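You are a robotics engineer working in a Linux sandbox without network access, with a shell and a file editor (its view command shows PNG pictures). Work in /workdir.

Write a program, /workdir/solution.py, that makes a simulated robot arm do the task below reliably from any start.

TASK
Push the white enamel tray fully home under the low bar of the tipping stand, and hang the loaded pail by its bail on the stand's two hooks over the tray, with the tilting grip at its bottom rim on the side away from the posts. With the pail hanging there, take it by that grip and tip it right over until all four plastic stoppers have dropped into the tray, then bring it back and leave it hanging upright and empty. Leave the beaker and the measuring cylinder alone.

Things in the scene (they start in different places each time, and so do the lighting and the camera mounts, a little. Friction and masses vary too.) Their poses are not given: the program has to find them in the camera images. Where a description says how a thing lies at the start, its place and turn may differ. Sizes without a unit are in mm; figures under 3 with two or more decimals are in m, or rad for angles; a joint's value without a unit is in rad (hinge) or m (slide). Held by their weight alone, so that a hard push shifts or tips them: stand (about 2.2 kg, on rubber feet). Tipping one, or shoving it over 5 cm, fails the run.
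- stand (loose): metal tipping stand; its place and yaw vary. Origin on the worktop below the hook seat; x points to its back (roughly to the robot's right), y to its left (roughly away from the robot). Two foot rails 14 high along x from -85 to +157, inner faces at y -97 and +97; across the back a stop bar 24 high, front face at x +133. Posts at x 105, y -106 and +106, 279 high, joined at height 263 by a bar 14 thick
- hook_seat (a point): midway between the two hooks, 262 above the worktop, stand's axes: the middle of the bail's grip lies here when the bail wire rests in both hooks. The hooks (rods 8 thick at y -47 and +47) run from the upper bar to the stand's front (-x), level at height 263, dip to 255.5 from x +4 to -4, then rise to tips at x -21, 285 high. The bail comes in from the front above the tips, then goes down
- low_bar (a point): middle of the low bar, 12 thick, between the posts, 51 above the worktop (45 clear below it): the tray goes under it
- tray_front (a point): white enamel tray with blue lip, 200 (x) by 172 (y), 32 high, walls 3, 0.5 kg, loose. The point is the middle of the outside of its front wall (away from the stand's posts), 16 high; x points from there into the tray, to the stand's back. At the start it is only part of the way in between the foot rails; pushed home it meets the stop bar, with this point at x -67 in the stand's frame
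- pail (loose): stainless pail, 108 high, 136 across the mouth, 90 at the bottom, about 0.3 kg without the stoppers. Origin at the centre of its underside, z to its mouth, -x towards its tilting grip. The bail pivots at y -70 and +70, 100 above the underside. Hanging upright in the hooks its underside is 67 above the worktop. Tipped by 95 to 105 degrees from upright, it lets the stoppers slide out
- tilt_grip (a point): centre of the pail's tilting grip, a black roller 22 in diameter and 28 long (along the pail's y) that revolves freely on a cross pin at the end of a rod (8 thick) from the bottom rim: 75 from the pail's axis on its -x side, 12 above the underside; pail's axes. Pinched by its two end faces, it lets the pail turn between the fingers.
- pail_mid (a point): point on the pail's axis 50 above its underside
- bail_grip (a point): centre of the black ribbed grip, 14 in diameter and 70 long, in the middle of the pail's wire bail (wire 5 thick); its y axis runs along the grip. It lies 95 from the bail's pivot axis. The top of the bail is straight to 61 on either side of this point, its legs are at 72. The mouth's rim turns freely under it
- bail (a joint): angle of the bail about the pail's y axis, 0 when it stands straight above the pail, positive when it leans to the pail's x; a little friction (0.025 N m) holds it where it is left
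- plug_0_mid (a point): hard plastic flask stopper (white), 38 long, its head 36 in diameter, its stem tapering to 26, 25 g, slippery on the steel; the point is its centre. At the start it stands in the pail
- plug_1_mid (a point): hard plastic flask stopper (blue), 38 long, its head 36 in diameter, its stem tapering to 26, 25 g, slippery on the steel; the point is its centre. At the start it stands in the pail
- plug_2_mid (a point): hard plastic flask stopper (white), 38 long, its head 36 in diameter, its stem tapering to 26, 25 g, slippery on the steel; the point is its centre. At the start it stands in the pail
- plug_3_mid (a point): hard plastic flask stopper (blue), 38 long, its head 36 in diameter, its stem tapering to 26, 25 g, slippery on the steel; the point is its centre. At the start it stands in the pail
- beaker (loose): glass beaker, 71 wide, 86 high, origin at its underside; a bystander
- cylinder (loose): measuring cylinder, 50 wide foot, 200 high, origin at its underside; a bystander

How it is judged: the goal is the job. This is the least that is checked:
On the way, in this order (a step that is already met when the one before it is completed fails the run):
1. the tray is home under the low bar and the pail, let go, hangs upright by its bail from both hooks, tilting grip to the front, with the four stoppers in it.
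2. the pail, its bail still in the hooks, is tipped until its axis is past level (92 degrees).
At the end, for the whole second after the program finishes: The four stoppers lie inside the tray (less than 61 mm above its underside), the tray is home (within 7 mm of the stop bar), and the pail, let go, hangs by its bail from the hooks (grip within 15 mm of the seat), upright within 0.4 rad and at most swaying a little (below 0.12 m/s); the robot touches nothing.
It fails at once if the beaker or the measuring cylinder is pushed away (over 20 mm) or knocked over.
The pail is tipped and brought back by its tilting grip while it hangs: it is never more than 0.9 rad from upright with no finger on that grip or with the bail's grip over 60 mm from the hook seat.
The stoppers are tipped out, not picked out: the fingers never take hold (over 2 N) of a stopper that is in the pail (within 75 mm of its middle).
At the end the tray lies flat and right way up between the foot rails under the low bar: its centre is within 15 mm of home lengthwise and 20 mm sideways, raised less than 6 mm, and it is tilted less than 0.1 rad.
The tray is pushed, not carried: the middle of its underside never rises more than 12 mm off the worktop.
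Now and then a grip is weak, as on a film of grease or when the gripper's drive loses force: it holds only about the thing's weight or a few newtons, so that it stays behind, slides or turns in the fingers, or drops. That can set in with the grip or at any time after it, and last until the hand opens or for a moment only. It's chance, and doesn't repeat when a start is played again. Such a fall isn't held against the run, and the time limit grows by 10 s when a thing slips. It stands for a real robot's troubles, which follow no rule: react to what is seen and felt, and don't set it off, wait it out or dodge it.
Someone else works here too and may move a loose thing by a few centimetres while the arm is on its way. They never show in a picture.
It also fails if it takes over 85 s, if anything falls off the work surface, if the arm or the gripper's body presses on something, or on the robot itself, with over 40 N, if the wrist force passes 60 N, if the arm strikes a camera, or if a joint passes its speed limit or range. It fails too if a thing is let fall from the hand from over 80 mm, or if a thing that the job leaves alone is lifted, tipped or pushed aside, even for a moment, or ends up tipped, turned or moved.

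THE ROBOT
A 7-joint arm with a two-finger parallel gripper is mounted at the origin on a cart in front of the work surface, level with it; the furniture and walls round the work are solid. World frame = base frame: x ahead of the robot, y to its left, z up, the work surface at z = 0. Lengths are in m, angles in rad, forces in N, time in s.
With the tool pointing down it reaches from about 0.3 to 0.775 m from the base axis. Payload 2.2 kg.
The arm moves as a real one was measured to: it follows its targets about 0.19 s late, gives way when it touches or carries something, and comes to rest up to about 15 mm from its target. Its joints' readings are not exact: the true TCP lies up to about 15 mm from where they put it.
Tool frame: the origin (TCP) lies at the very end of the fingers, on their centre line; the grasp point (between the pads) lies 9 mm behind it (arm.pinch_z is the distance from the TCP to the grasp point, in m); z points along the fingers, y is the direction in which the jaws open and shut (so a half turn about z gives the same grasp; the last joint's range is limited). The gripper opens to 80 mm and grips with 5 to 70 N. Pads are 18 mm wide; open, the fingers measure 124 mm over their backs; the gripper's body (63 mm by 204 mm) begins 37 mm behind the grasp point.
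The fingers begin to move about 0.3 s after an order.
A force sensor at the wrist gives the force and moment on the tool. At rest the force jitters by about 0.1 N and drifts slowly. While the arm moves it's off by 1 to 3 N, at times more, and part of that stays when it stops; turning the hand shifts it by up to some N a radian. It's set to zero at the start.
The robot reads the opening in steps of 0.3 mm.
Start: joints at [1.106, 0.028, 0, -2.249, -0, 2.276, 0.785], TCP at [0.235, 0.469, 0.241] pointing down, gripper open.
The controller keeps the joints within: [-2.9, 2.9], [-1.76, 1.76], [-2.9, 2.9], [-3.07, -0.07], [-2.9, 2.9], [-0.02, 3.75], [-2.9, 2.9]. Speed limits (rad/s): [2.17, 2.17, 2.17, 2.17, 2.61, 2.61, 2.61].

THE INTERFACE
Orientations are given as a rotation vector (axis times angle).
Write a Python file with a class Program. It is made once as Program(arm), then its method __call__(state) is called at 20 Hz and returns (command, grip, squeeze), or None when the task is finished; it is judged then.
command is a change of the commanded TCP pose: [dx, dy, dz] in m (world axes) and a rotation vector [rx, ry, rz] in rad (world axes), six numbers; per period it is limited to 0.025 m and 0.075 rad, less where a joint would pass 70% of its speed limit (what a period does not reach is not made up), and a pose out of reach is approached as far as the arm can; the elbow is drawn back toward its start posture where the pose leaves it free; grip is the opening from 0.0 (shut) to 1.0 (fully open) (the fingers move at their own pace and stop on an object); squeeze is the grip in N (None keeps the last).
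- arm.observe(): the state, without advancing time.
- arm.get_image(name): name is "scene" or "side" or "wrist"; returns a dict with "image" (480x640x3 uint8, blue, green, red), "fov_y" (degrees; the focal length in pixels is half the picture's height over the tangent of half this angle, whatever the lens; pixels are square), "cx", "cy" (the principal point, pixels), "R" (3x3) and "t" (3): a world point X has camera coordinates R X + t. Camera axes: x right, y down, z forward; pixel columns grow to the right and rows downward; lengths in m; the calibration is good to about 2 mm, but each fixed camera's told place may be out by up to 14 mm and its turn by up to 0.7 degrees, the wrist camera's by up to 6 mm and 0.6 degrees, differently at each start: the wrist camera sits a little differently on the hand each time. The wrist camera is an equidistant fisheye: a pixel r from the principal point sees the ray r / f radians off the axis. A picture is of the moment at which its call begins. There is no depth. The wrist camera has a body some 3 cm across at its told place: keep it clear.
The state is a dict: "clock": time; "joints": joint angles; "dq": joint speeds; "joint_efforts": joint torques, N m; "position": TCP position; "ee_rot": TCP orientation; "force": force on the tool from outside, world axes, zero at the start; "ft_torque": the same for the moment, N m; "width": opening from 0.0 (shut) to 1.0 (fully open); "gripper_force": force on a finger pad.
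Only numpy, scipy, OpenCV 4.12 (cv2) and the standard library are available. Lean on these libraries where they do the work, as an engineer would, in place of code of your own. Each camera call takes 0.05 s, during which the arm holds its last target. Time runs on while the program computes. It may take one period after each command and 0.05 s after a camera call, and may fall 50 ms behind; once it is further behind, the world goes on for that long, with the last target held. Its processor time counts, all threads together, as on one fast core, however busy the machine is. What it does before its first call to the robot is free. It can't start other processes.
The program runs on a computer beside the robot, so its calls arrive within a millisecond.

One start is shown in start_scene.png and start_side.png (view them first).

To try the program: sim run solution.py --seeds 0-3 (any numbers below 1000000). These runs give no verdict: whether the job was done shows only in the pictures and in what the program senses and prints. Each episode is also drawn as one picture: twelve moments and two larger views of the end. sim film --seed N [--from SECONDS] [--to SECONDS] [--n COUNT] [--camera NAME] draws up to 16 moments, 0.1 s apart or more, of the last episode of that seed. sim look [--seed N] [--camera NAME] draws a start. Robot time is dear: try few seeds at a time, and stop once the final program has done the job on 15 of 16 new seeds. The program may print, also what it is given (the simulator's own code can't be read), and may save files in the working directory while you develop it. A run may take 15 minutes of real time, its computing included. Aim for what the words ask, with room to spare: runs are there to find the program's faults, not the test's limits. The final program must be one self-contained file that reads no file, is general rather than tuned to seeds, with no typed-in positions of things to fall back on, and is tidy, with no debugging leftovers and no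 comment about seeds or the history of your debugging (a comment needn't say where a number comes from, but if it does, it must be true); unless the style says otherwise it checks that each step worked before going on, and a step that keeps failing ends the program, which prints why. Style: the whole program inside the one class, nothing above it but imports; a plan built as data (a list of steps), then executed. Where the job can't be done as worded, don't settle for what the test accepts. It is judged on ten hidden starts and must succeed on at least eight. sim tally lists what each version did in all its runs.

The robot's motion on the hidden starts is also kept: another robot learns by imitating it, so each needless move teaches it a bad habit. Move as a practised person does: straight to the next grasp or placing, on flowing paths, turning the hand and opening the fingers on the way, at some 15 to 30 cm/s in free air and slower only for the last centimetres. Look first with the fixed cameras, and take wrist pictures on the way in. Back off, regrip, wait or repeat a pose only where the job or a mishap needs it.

View /workdir/start_scene.png

View /workdir/start_side.png

```bash
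cd /workdir; ls -la; sim --help; sim run --help; sim look --help; sim film --help; nproc; python3 -c "import numpy, scipy, cv2, sys; print(numpy.__version__, scipy.__version__, cv2.__version__, sys.version)"
```

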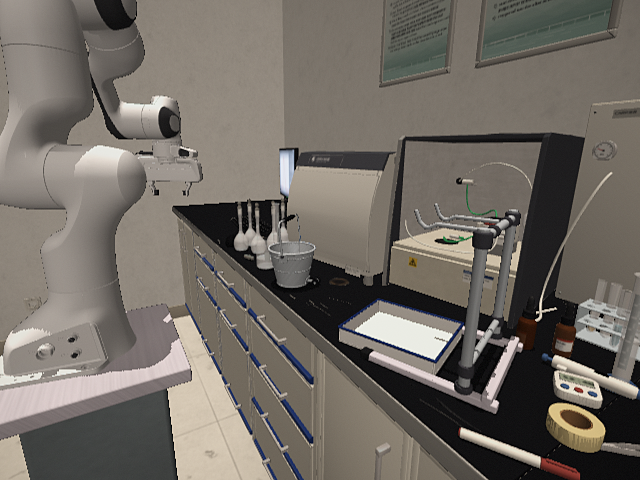

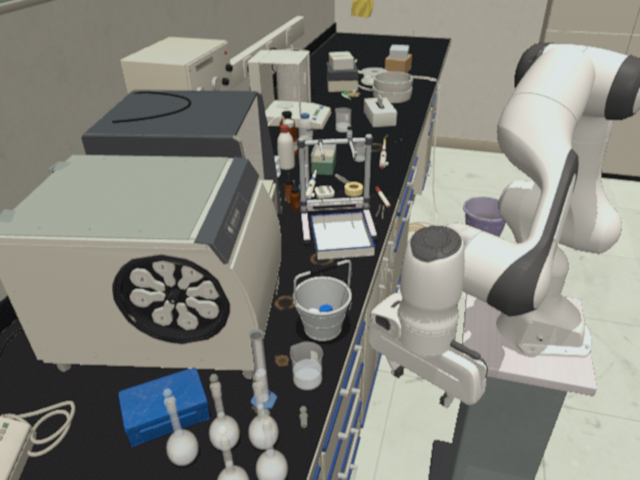

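```text
total 860
drwxr-xr-x  3 agent agent   4096 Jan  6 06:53 .
drwxr-xr-x 23 root  root    4096 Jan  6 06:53 ..
drwxr-xr-x  2 agent agent   4096 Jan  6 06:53 pics
-rw-r--r--  1 agent agent 459775 Jan  1  1970 start_scene.png
-rw-r--r--  1 agent agent 401496 Jan  1  1970 start_side.png
usage: sim [-h] {run,look,film,tally} ...

positional arguments:
  {run,look,film,tally}

options:
  -h, --help            show this help message and exit
usage: sim run [-h] [--seeds SEEDS] [--film] program

positional arguments:
  program

options:
  -h, --help     show this help message and exit
  --seeds SEEDS
  --film
usage: sim look [-h] [--seed SEED] [--camera CAMERA]

options:
  -h, --help       show this help message and exit
  --seed SEED
  --camera CAMERA
usage: sim film [-h] [--seed SEED] [--from START] [--to STOP] [--n N]
                [--camera CAMERA]

options:
  -h, --help       show this help message and exit
  --seed SEED
  --from START
  --to STOP
  --n N
  --camera CAMERA
4
2.3.5 1.16.1 4.12.0 3.13.15 (main, Aug  5 2026, 12:25:43) [GCC 15.3.0]
```

```bash
cd /workdir; for s in 0 1; do sim look --seed $s; done; sim look --seed 0 --camera wrist; ls pics; sim tally
```

```text
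picture: /workdir/pics/look_1.png
picture: /workdir/pics/look_2.png
picture: /workdir/pics/look_3.png
look_1.png
look_2.png
look_3.png
no runs yet
```

View /workdir/pics/look_1.png

View /workdir/pics/look_2.png

View /workdir/pics/look_3.png

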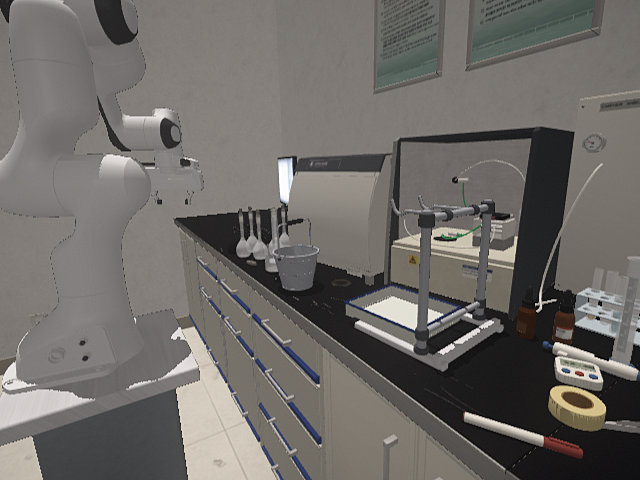

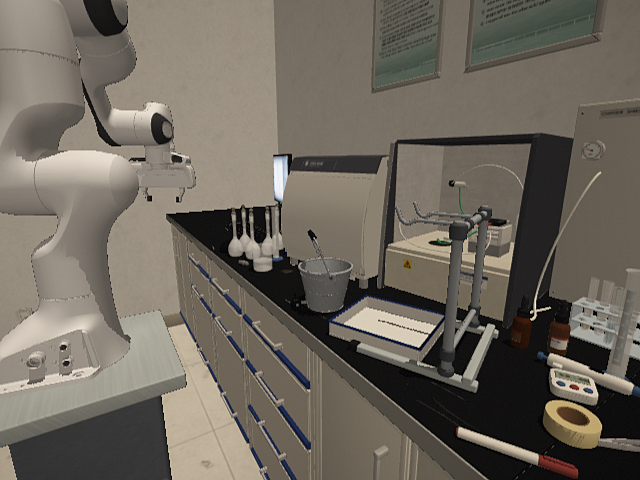

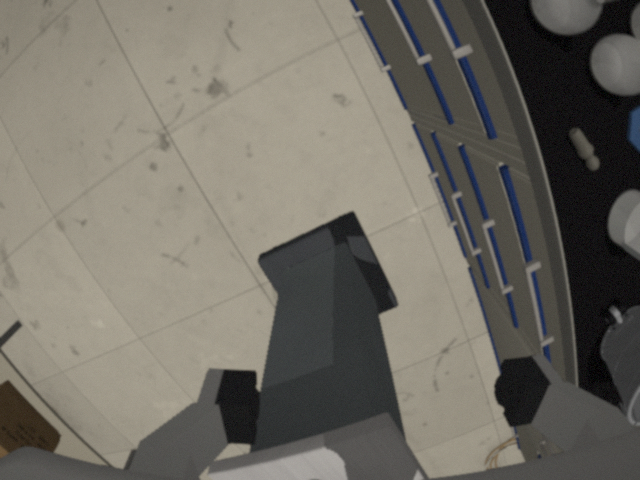

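```bash
cd /workdir; mkdir -p dev data; cat > dev/cap.py <<'E'
import numpy as np, pickle, os, time
class Program:
    def __init__(s, arm):
        s.arm=arm
    def __call__(s, st):
        d={n:s.arm.get_image(n) for n in ("scene","side","wrist")}
        d['state']=st
        print(os.getcwd(), [a for a in dir(s.arm) if not a.startswith('_')], s.arm.pinch_z)
        print({k:np.round(v,3) for k,v in st.items()})
        for n in ("scene","side","wrist"):
            c=d[n]; R=np.array(c['R']);t=np.array(c['t'])
            print(n,c['fov_y'],c['cx'],c['cy'],np.round(-R.T@t,3),np.round(R,3).tolist(), list(c.keys()))
        pickle.dump(d,open('data/cap_%d.pkl'%time.time_ns(),'wb'))
        return None
E
time sim run dev/cap.py --seeds 0-3; ls data pics
```

```text
seed 0: ran (1.45 s)
  peaks (forces smoothed over 0.04 s; joint_speed as a share of its limit): {'wrist_N': 0.03, 'joint_speed': 0.0}
  printed:
    /workdir ['PlanningError', 'get_image', 'observe', 'pinch_z'] 0.0088
    {'clock': np.float64(0.0), 'joints': array([ 1.106e+00,  2.700e-02, -1.000e-03, -2.248e+00,  0.000e+00,
            2.276e+00,  7.850e-01]), 'dq': array([-0.003, -0.001, -0.002, -0.   ,  0.001,  0.004,  0.001]), 'joint_efforts': array([  0.139, -28.893,   0.234,  20.664,   0.466,   2.203,  -0.052]), 'position': array([0.236, 0.469, 0.242]), 'ee_rot': array([-2.674e+00, -1.648e+00, -2.000e-03]), 'force': array([0., 0., 0.]), 'ft_torque': array([-0.002, -0.001, -0.003]), 'gripper_force': np.float64(0.0), 'width': np.float64(0.999)}
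    scene 69.64209740568971 321.58033073073267 240.03979283883757 [ 0.052 -0.779  0.371] [[0.849, -0.526, -0.037], [-0.145, -0.166, -0.975], [0.507, 0.834, -0.218]] ['image', 'fov_y', 'cx', 'cy', 'R', 't']
    side 49.04882724924973 328.55119036450765 247.99529222063566 [0.216 1.066 0.897] [[-0.966, -0.258, -0.007], [-0.136, 0.532, -0.836], [0.22, -0.806, -0.549]] ['image', 'fov_y', 'cx', 'cy', 'R', 't']
    wrist 63.44762290724559 314.23852140172585 239.03492811121342 [0.257 0.553 0.334] [[0.894, -0.449, -0.002], [-0.415, -0.828, 0.378], [-0.171, -0.337, -0.926]] ['image', 'fov_y', 'cx', 'cy', 'R', 't']
seed 1: ran (1.45 s)
  peaks (forces smoothed over 0.04 s; joint_speed as a share of its limit): {'wrist_N': 0.03, 'joint_speed': 0.0}
  printed:
    /workdir ['PlanningError', 'get_image', 'observe', 'pinch_z'] 0.0088
    {'clock': np.float64(0.0), 'joints': array([ 1.106e+00,  2.700e-02, -1.000e-03, -2.248e+00,  0.000e+00,
            2.276e+00,  7.850e-01]), 'dq': array([-0.002,  0.   ,  0.003,  0.002,  0.001,  0.002,  0.001]), 'joint_efforts': array([  0.141, -28.884,   0.239,  20.675,   0.474,   2.206,  -0.052]), 'position': array([0.236, 0.469, 0.242]), 'ee_rot': array([-2.674e+00, -1.648e+00, -2.000e-03]), 'force': array([0., 0., 0.]), 'ft_torque': array([ 0.003, -0.006,  0.002]), 'gripper_force': np.float64(0.0), 'width': np.float64(0.999)}
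    scene 69.64209740568971 321.58033073073267 240.03979283883757 [ 0.072 -0.758  0.366] [[0.848, -0.53, -0.003], [-0.121, -0.188, -0.975], [0.516, 0.827, -0.224]] ['image', 'fov_y', 'cx', 'cy', 'R', 't']
    side 49.04882724924973 328.55119036450765 247.99529222063566 [0.233 1.07  0.921] [[-0.971, -0.238, -0.003], [-0.131, 0.544, -0.829], [0.199, -0.804, -0.56]] ['image', 'fov_y', 'cx', 'cy', 'R', 't']
    wrist 63.44762290724559 314.23852140172585 239.03492811121342 [0.257 0.553 0.334] [[0.894, -0.449, -0.002], [-0.415, -0.828, 0.378], [-0.171, -0.337, -0.926]] ['image', 'fov_y', 'cx', 'cy', 'R', 't']
seed 2: ran (1.45 s)
  peaks (forces smoothed over 0.04 s; joint_speed as a share of its limit): {'wrist_N': 0.03, 'joint_speed': 0.0}
  printed:
    /workdir ['PlanningError', 'get_image', 'observe', 'pinch_z'] 0.0088
    {'clock': np.float64(0.0), 'joints': array([ 1.106e+00,  2.700e-02, -1.000e-03, -2.248e+00, -0.000e+00,
            2.276e+00,  7.850e-01]), 'dq': array([ 0.002,  0.001,  0.002, -0.002,  0.001,  0.   ,  0.   ]), 'joint_efforts': array([  0.139, -28.892,   0.226,  20.664,   0.468,   2.204,  -0.062]), 'position': array([0.236, 0.469, 0.242]), 'ee_rot': array([-2.674e+00, -1.648e+00, -2.000e-03]), 'force': array([0., 0., 0.]), 'ft_torque': array([ 0.001,  0.004, -0.002]), 'gripper_force': np.float64(0.0), 'width': np.float64(0.999)}
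    scene 69.64209740568971 321.58033073073267 240.03979283883757 [ 0.045 -0.773  0.372] [[0.851, -0.526, 0.002], [-0.119, -0.196, -0.973], [0.512, 0.828, -0.229]] ['image', 'fov_y', 'cx', 'cy', 'R', 't']
    side 49.04882724924973 328.55119036450765 247.99529222063566 [0.241 1.07  0.918] [[-0.965, -0.259, -0.027], [-0.124, 0.548, -0.827], [0.229, -0.796, -0.561]] ['image', 'fov_y', 'cx', 'cy', 'R', 't']
    wrist 63.44762290724559 314.23852140172585 239.03492811121342 [0.257 0.553 0.334] [[0.894, -0.449, -0.002], [-0.415, -0.828, 0.378], [-0.171, -0.337, -0.926]] ['image', 'fov_y', 'cx', 'cy', 'R', 't']
seed 3: ran (1.45 s)
  peaks (forces smoothed over 0.04 s; joint_speed as a share of its limit): {'wrist_N': 0.03, 'joint_speed': 0.0}
  printed:
    /workdir ['PlanningError', 'get_image', 'observe', 'pinch_z'] 0.0088
    {'clock': np.float64(0.0), 'joints': array([ 1.106e+00,  2.700e-02, -1.000e-03, -2.248e+00,  0.000e+00,
            2.276e+00,  7.850e-01]), 'dq': array([ 0.   ,  0.002, -0.001, -0.002, -0.   , -0.002,  0.   ]), 'joint_efforts': array([  0.148, -28.889,   0.23 ,  20.656,   0.468,   2.209,  -0.05 ]), 'position': array([0.236, 0.469, 0.242]), 'ee_rot': array([-2.674e+00, -1.648e+00, -2.000e-03]), 'force': array([0., 0., 0.]), 'ft_torque': array([-0.002, -0.003, -0.004]), 'gripper_force': np.float64(0.0), 'width': np.float64(0.999)}
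    scene 69.64209740568971 321.58033073073267 240.03979283883757 [ 0.057 -0.759  0.377] [[0.864, -0.503, 0.028], [-0.09, -0.21, -0.974], [0.496, 0.839, -0.226]] ['image', 'fov_y', 'cx', 'cy', 'R', 't']
    side 49.04882724924973 328.55119036450765 247.99529222063566 [0.215 1.071 0.916] [[-0.956, -0.293, 0.023], [-0.182, 0.527, -0.83], [0.231, -0.798, -0.557]] ['image', 'fov_y', 'cx', 'cy', 'R', 't']
    wrist 63.44762290724559 314.23852140172585 239.03492811121342 [0.257 0.553 0.334] [[0.894, -0.449, -0.002], [-0.415, -0.828, 0.378], [-0.171, -0.337, -0.926]] ['image', 'fov_y', 'cx', 'cy', 'R', 't']
4 run
data:
cap_1799218500644558144.pkl
cap_1799218501182791527.pkl
cap_1799218503516808308.pkl
cap_1799218503615555994.pkl

pics:
look_1.png
look_2.png
look_3.png

real	0m11.540s
user	0m0.029s
sys	0m0.008s
```

```bash
cd /workdir; sim run dev/cap.py --seeds 4-15 | grep -E "^seed|scene|side" | cut -c1-110; cat > dev/mont.py <<'E'
import pickle,glob,cv2,numpy as np
fs=sorted(glob.glob('data/cap_*.pkl'))
for name,(x0,x1,y0,y1),k in (('scene',(230,560,170,430),1.5),('side',(230,430,110,420),1.6)):
    ims=[cv2.resize(pickle.load(open(f,'rb'))[name]['image'][y0:y1,x0:x1],None,fx=k,fy=k,interpolation=cv2.INTER_CUBIC) for f in fs]
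    n=4 if name=='scene' else 6
    while len(ims)%n: ims.append(ims[0]*0)
    cv2.imwrite(f'pics/m_{name}.png',np.vstack([np.hstack(ims[i:i+n]) for i in range(0,len(ims),n)]))
E
python3 dev/mont.py
```

View /workdir/pics/m_scene.png

View /workdir/pics/m_side.png

```text
seed 4: ran (1.45 s)
    scene 69.64209740568971 321.58033073073267 240.03979283883757 [ 0.062 -0.751  0.395] [[0.849, -0.528, 0.00
    side 49.04882724924973 328.55119036450765 247.99529222063566 [0.222 1.069 0.922] [[-0.957, -0.289, 0.025],
seed 5: ran (1.45 s)
    scene 69.64209740568971 321.58033073073267 240.03979283883757 [ 0.063 -0.746  0.369] [[0.842, -0.539, -0.0
    side 49.04882724924973 328.55119036450765 247.99529222063566 [0.24  1.059 0.912] [[-0.97, -0.24, -0.021], 
seed 6: ran (1.45 s)
    scene 69.64209740568971 321.58033073073267 240.03979283883757 [ 0.072 -0.744  0.396] [[0.851, -0.525, -0.0
    side 49.04882724924973 328.55119036450765 247.99529222063566 [0.215 1.068 0.928] [[-0.963, -0.27, -0.006],
seed 7: ran (1.45 s)
    scene 69.64209740568971 321.58033073073267 240.03979283883757 [ 0.036 -0.766  0.363] [[0.831, -0.557, -0.0
    side 49.04882724924973 328.55119036450765 247.99529222063566 [0.216 1.051 0.896] [[-0.957, -0.289, 0.019],
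seed 8: ran (1.45 s)
    scene 69.64209740568971 321.58033073073267 240.03979283883757 [ 0.042 -0.755  0.386] [[0.831, -0.556, 0.02
    side 49.04882724924973 328.55119036450765 247.99529222063566 [0.242 1.07  0.92 ] [[-0.968, -0.25, -0.01], 
seed 9: ran (1.45 s)
    scene 69.64209740568971 321.58033073073267 240.03979283883757 [ 0.044 -0.742  0.368] [[0.844, -0.536, -0.0
    side 49.04882724924973 328.55119036450765 247.99529222063566 [0.233 1.049 0.901] [[-0.955, -0.295, 0.018],
seed 10: ran (1.45 s)
    scene 69.64209740568971 321.58033073073267 240.03979283883757 [ 0.039 -0.75   0.368] [[0.834, -0.551, 0.02
    side 49.04882724924973 328.55119036450765 247.99529222063566 [0.23  1.093 0.902] [[-0.962, -0.271, 0.027],
seed 11: ran (1.45 s)
    scene 69.64209740568971 321.58033073073267 240.03979283883757 [ 0.038 -0.753  0.386] [[0.853, -0.521, 0.01
    side 49.04882724924973 328.55119036450765 247.99529222063566 [0.224 1.062 0.911] [[-0.956, -0.292, 0.011],
seed 12: ran (1.45 s)
    scene 69.64209740568971 321.58033073073267 240.03979283883757 [ 0.067 -0.757  0.379] [[0.863, -0.505, 0.00
    side 49.04882724924973 328.55119036450765 247.99529222063566 [0.236 1.059 0.923] [[-0.96, -0.279, 0.005], 
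seed 13: ran (1.45 s)
    scene 69.64209740568971 321.58033073073267 240.03979283883757 [ 0.053 -0.755  0.369] [[0.852, -0.524, 0.02
    side 49.04882724924973 328.55119036450765 247.99529222063566 [0.243 1.048 0.909] [[-0.966, -0.26, -0.005],
seed 14: ran (1.45 s)
    scene 69.64209740568971 321.58033073073267 240.03979283883757 [ 0.055 -0.757  0.365] [[0.846, -0.534, -0.0
    side 49.04882724924973 328.55119036450765 247.99529222063566 [0.247 1.081 0.902] [[-0.962, -0.274, 0.023],
seed 15: ran (1.45 s)
    scene 69.64209740568971 321.58033073073267 240.03979283883757 [ 0.031 -0.764  0.36 ] [[0.832, -0.554, 0.01
    side 49.04882724924973 328.55119036450765 247.99529222063566 [0.248 1.054 0.917] [[-0.97, -0.243, -0.016],
```

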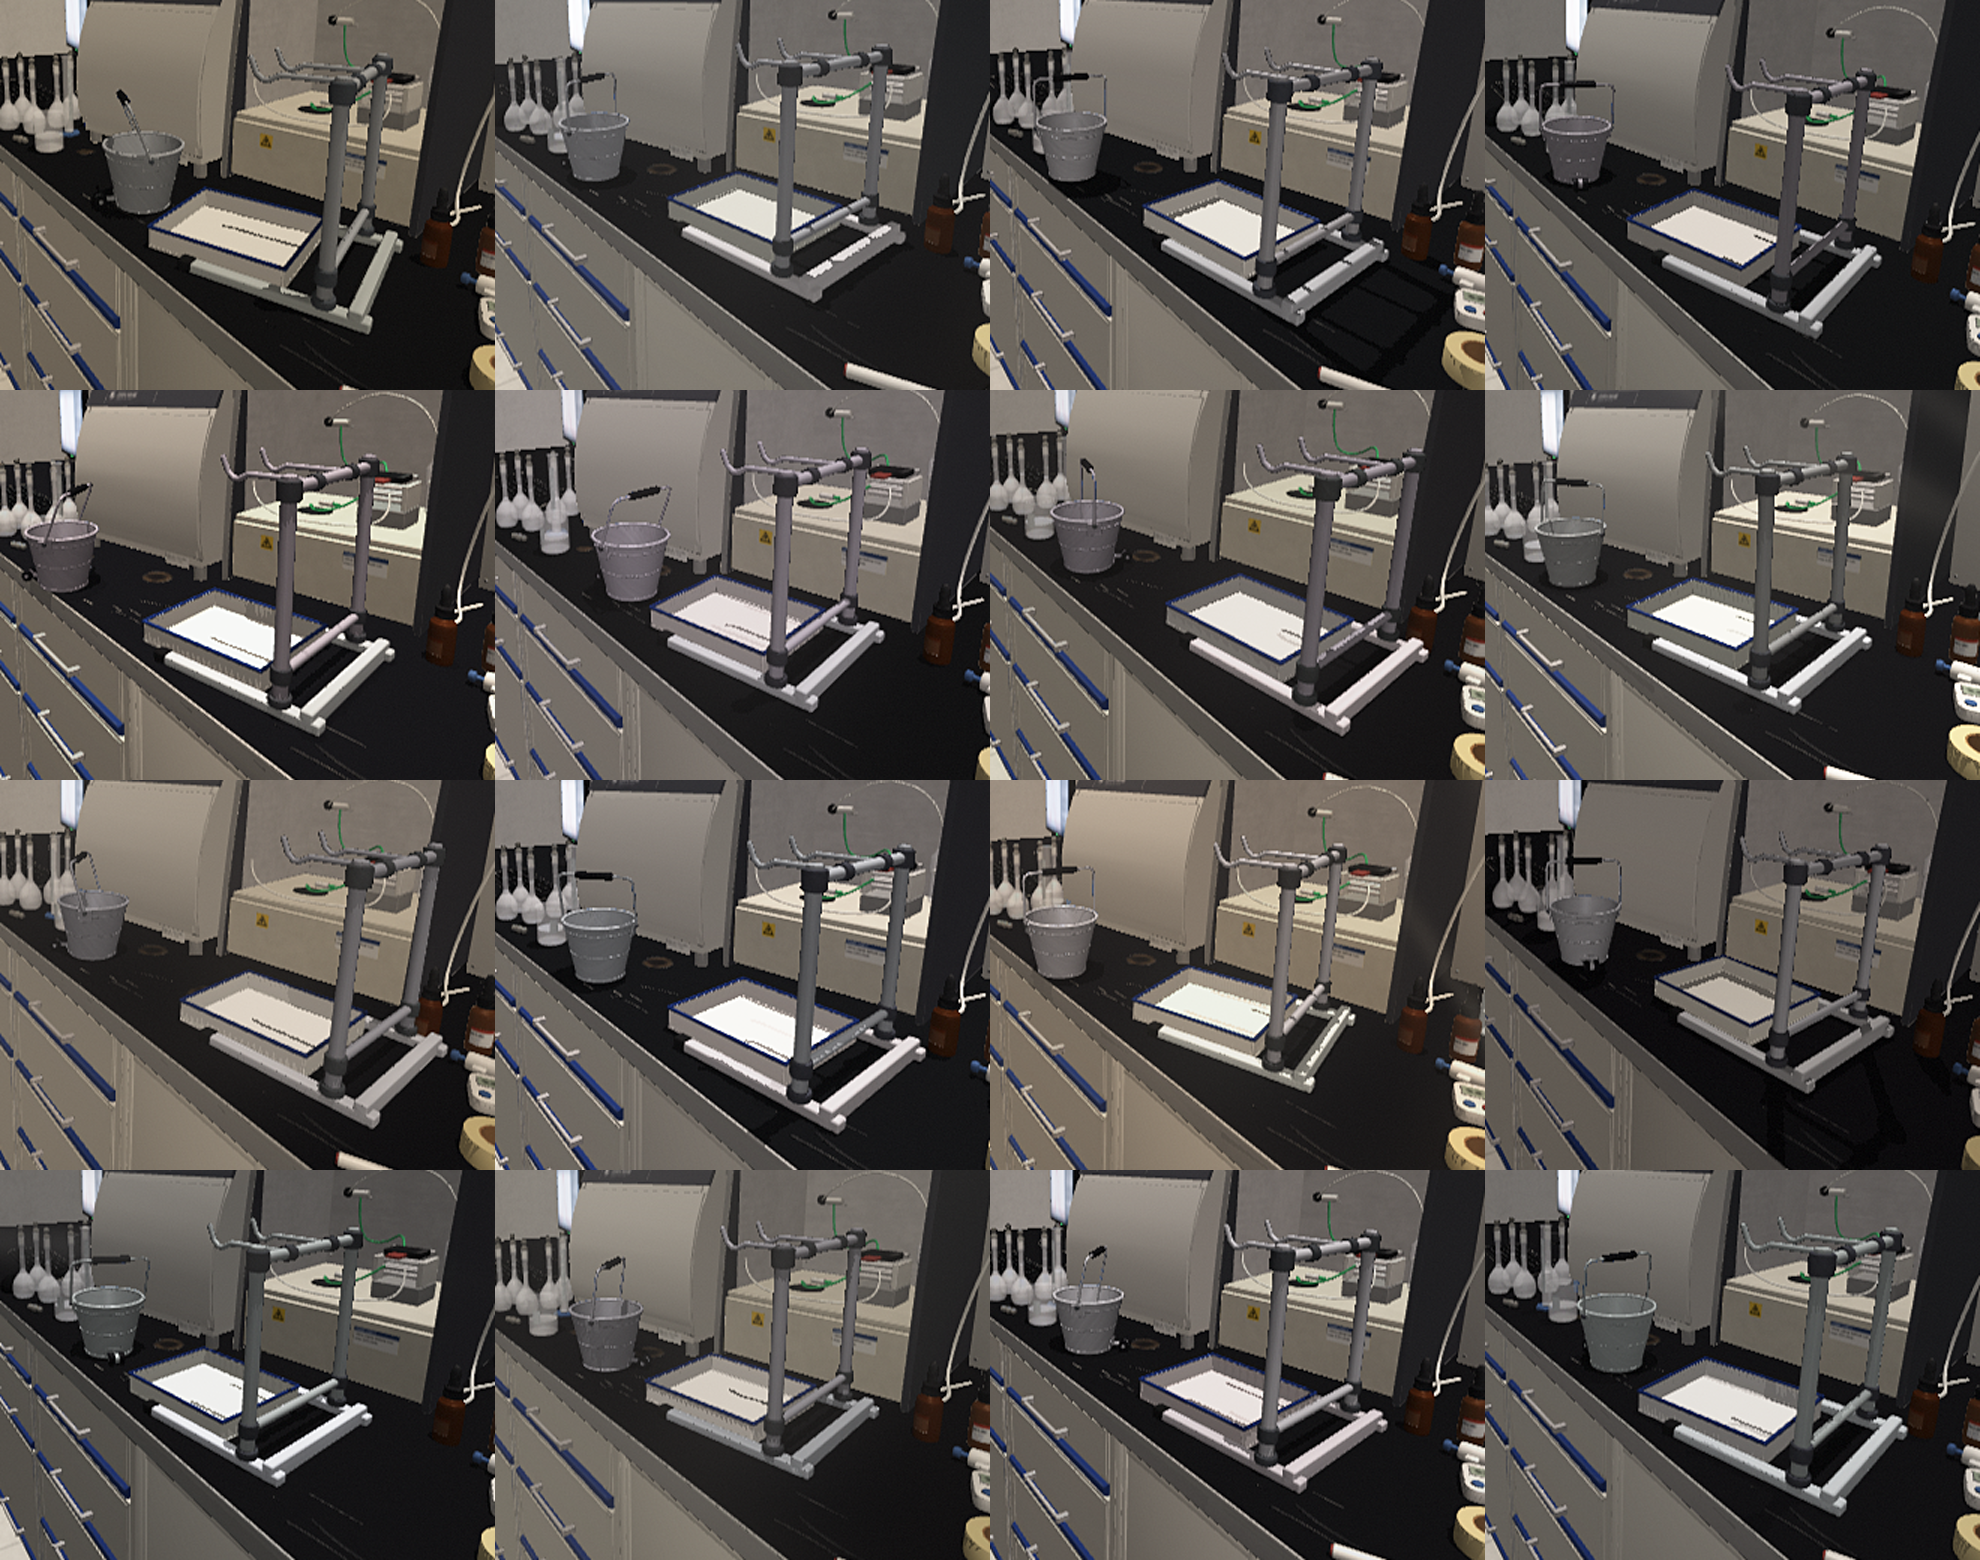

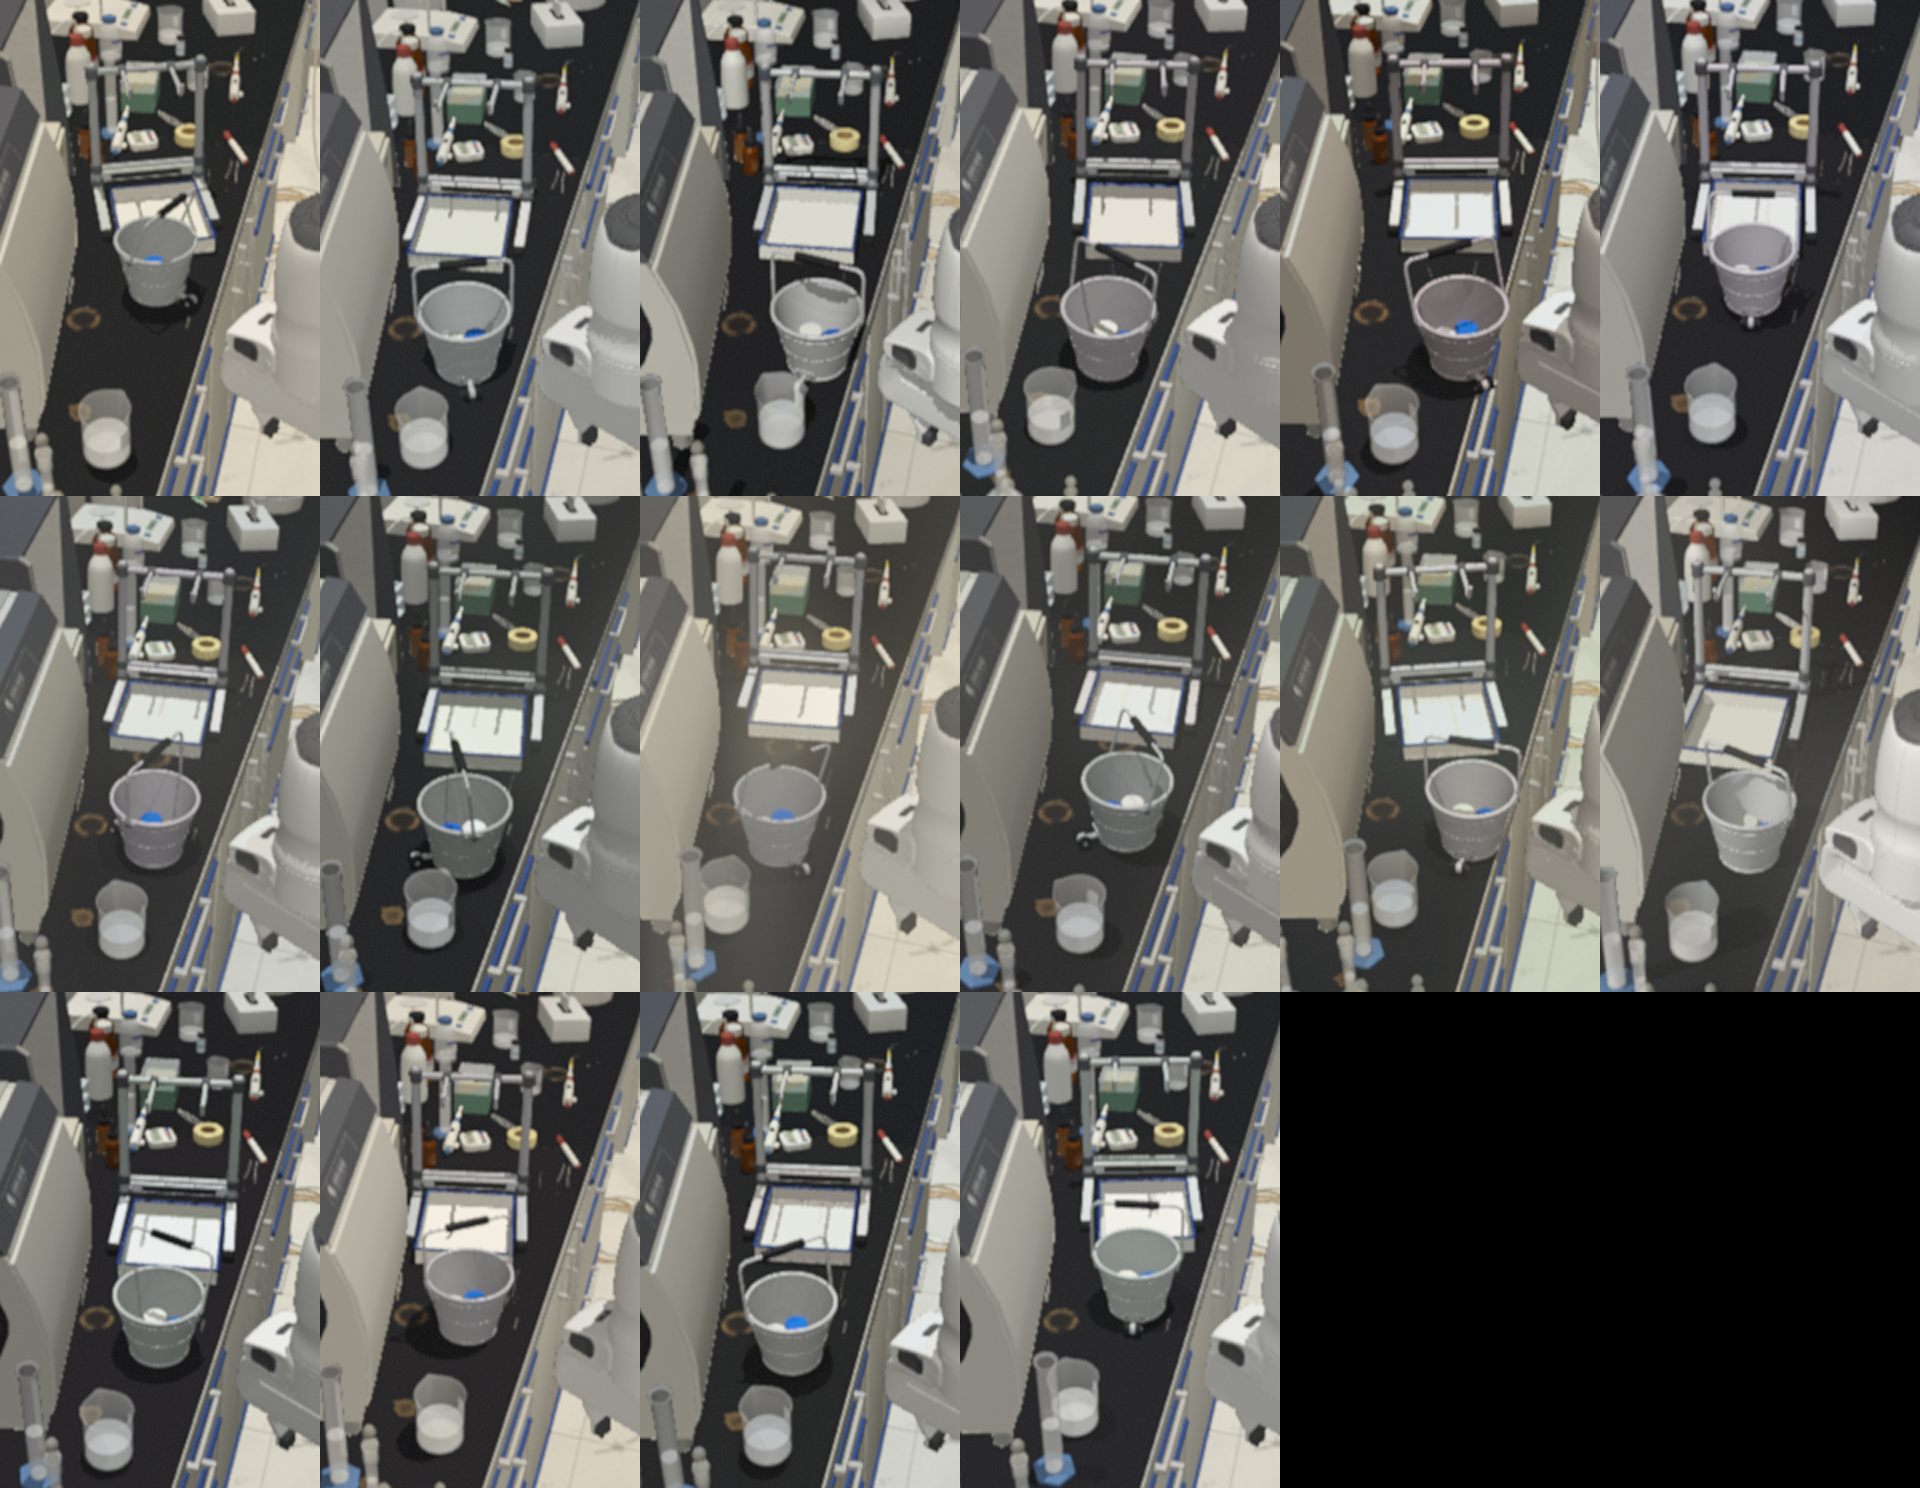

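```bash
cd /workdir; cat > dev/z.py <<'E'
import pickle,glob,cv2,numpy as np
fs=sorted(glob.glob('data/cap_*.pkl'))
d=pickle.load(open(fs[0],'rb'))
a=cv2.resize(d['scene']['image'][190:410,280:520],None,fx=5,fy=5,interpolation=cv2.INTER_CUBIC)
cv2.imwrite('pics/z.png',a)
ims=[pickle.load(open(f,'rb'))['wrist']['image'][320:480,100:640] for f in fs[:8]]
cv2.imwrite('pics/z2.png',cv2.resize(np.vstack([np.hstack(ims[i:i+2]) for i in range(0,8,2)]),None,fx=1.6,fy=1.6))
from scipy.spatial.transform import Rotation as Ro
c=d['wrist'];st=d['state'];Rt=Ro.from_rotvec(st['ee_rot']).as_matrix()
R=np.array(c['R']);t=np.array(c['t'])
print(Rt.T@(-R.T@t-st['position']),R@Rt)
def bp(c,u,v,z):
    f=240/np.tan(np.radians(c['fov_y'])/2);R=np.array(c['R']);o=-R.T@c['t'];r=R.T@[(u-c['cx'])/f,(v-c['cy'])/f,1];return o+r*(z-o[2])/r[2]
for f in fs[:1]:
    c=d['side']
    cv2.imwrite('pics/z3.png',cv2.resize(c['image'],None,fx=2,fy=2))
E
python3 dev/z.py
```

View /workdir/pics/z.png

View /workdir/pics/z2.png

```text
[ 0.08388129 -0.01893353 -0.09144681] [[ 8.52662066e-04  9.99997209e-01  2.20355469e-03]
 [-9.25229744e-01  1.62494997e-03 -3.79403848e-01]
 [-3.79406370e-01 -1.71529107e-03  9.25228547e-01]]
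```

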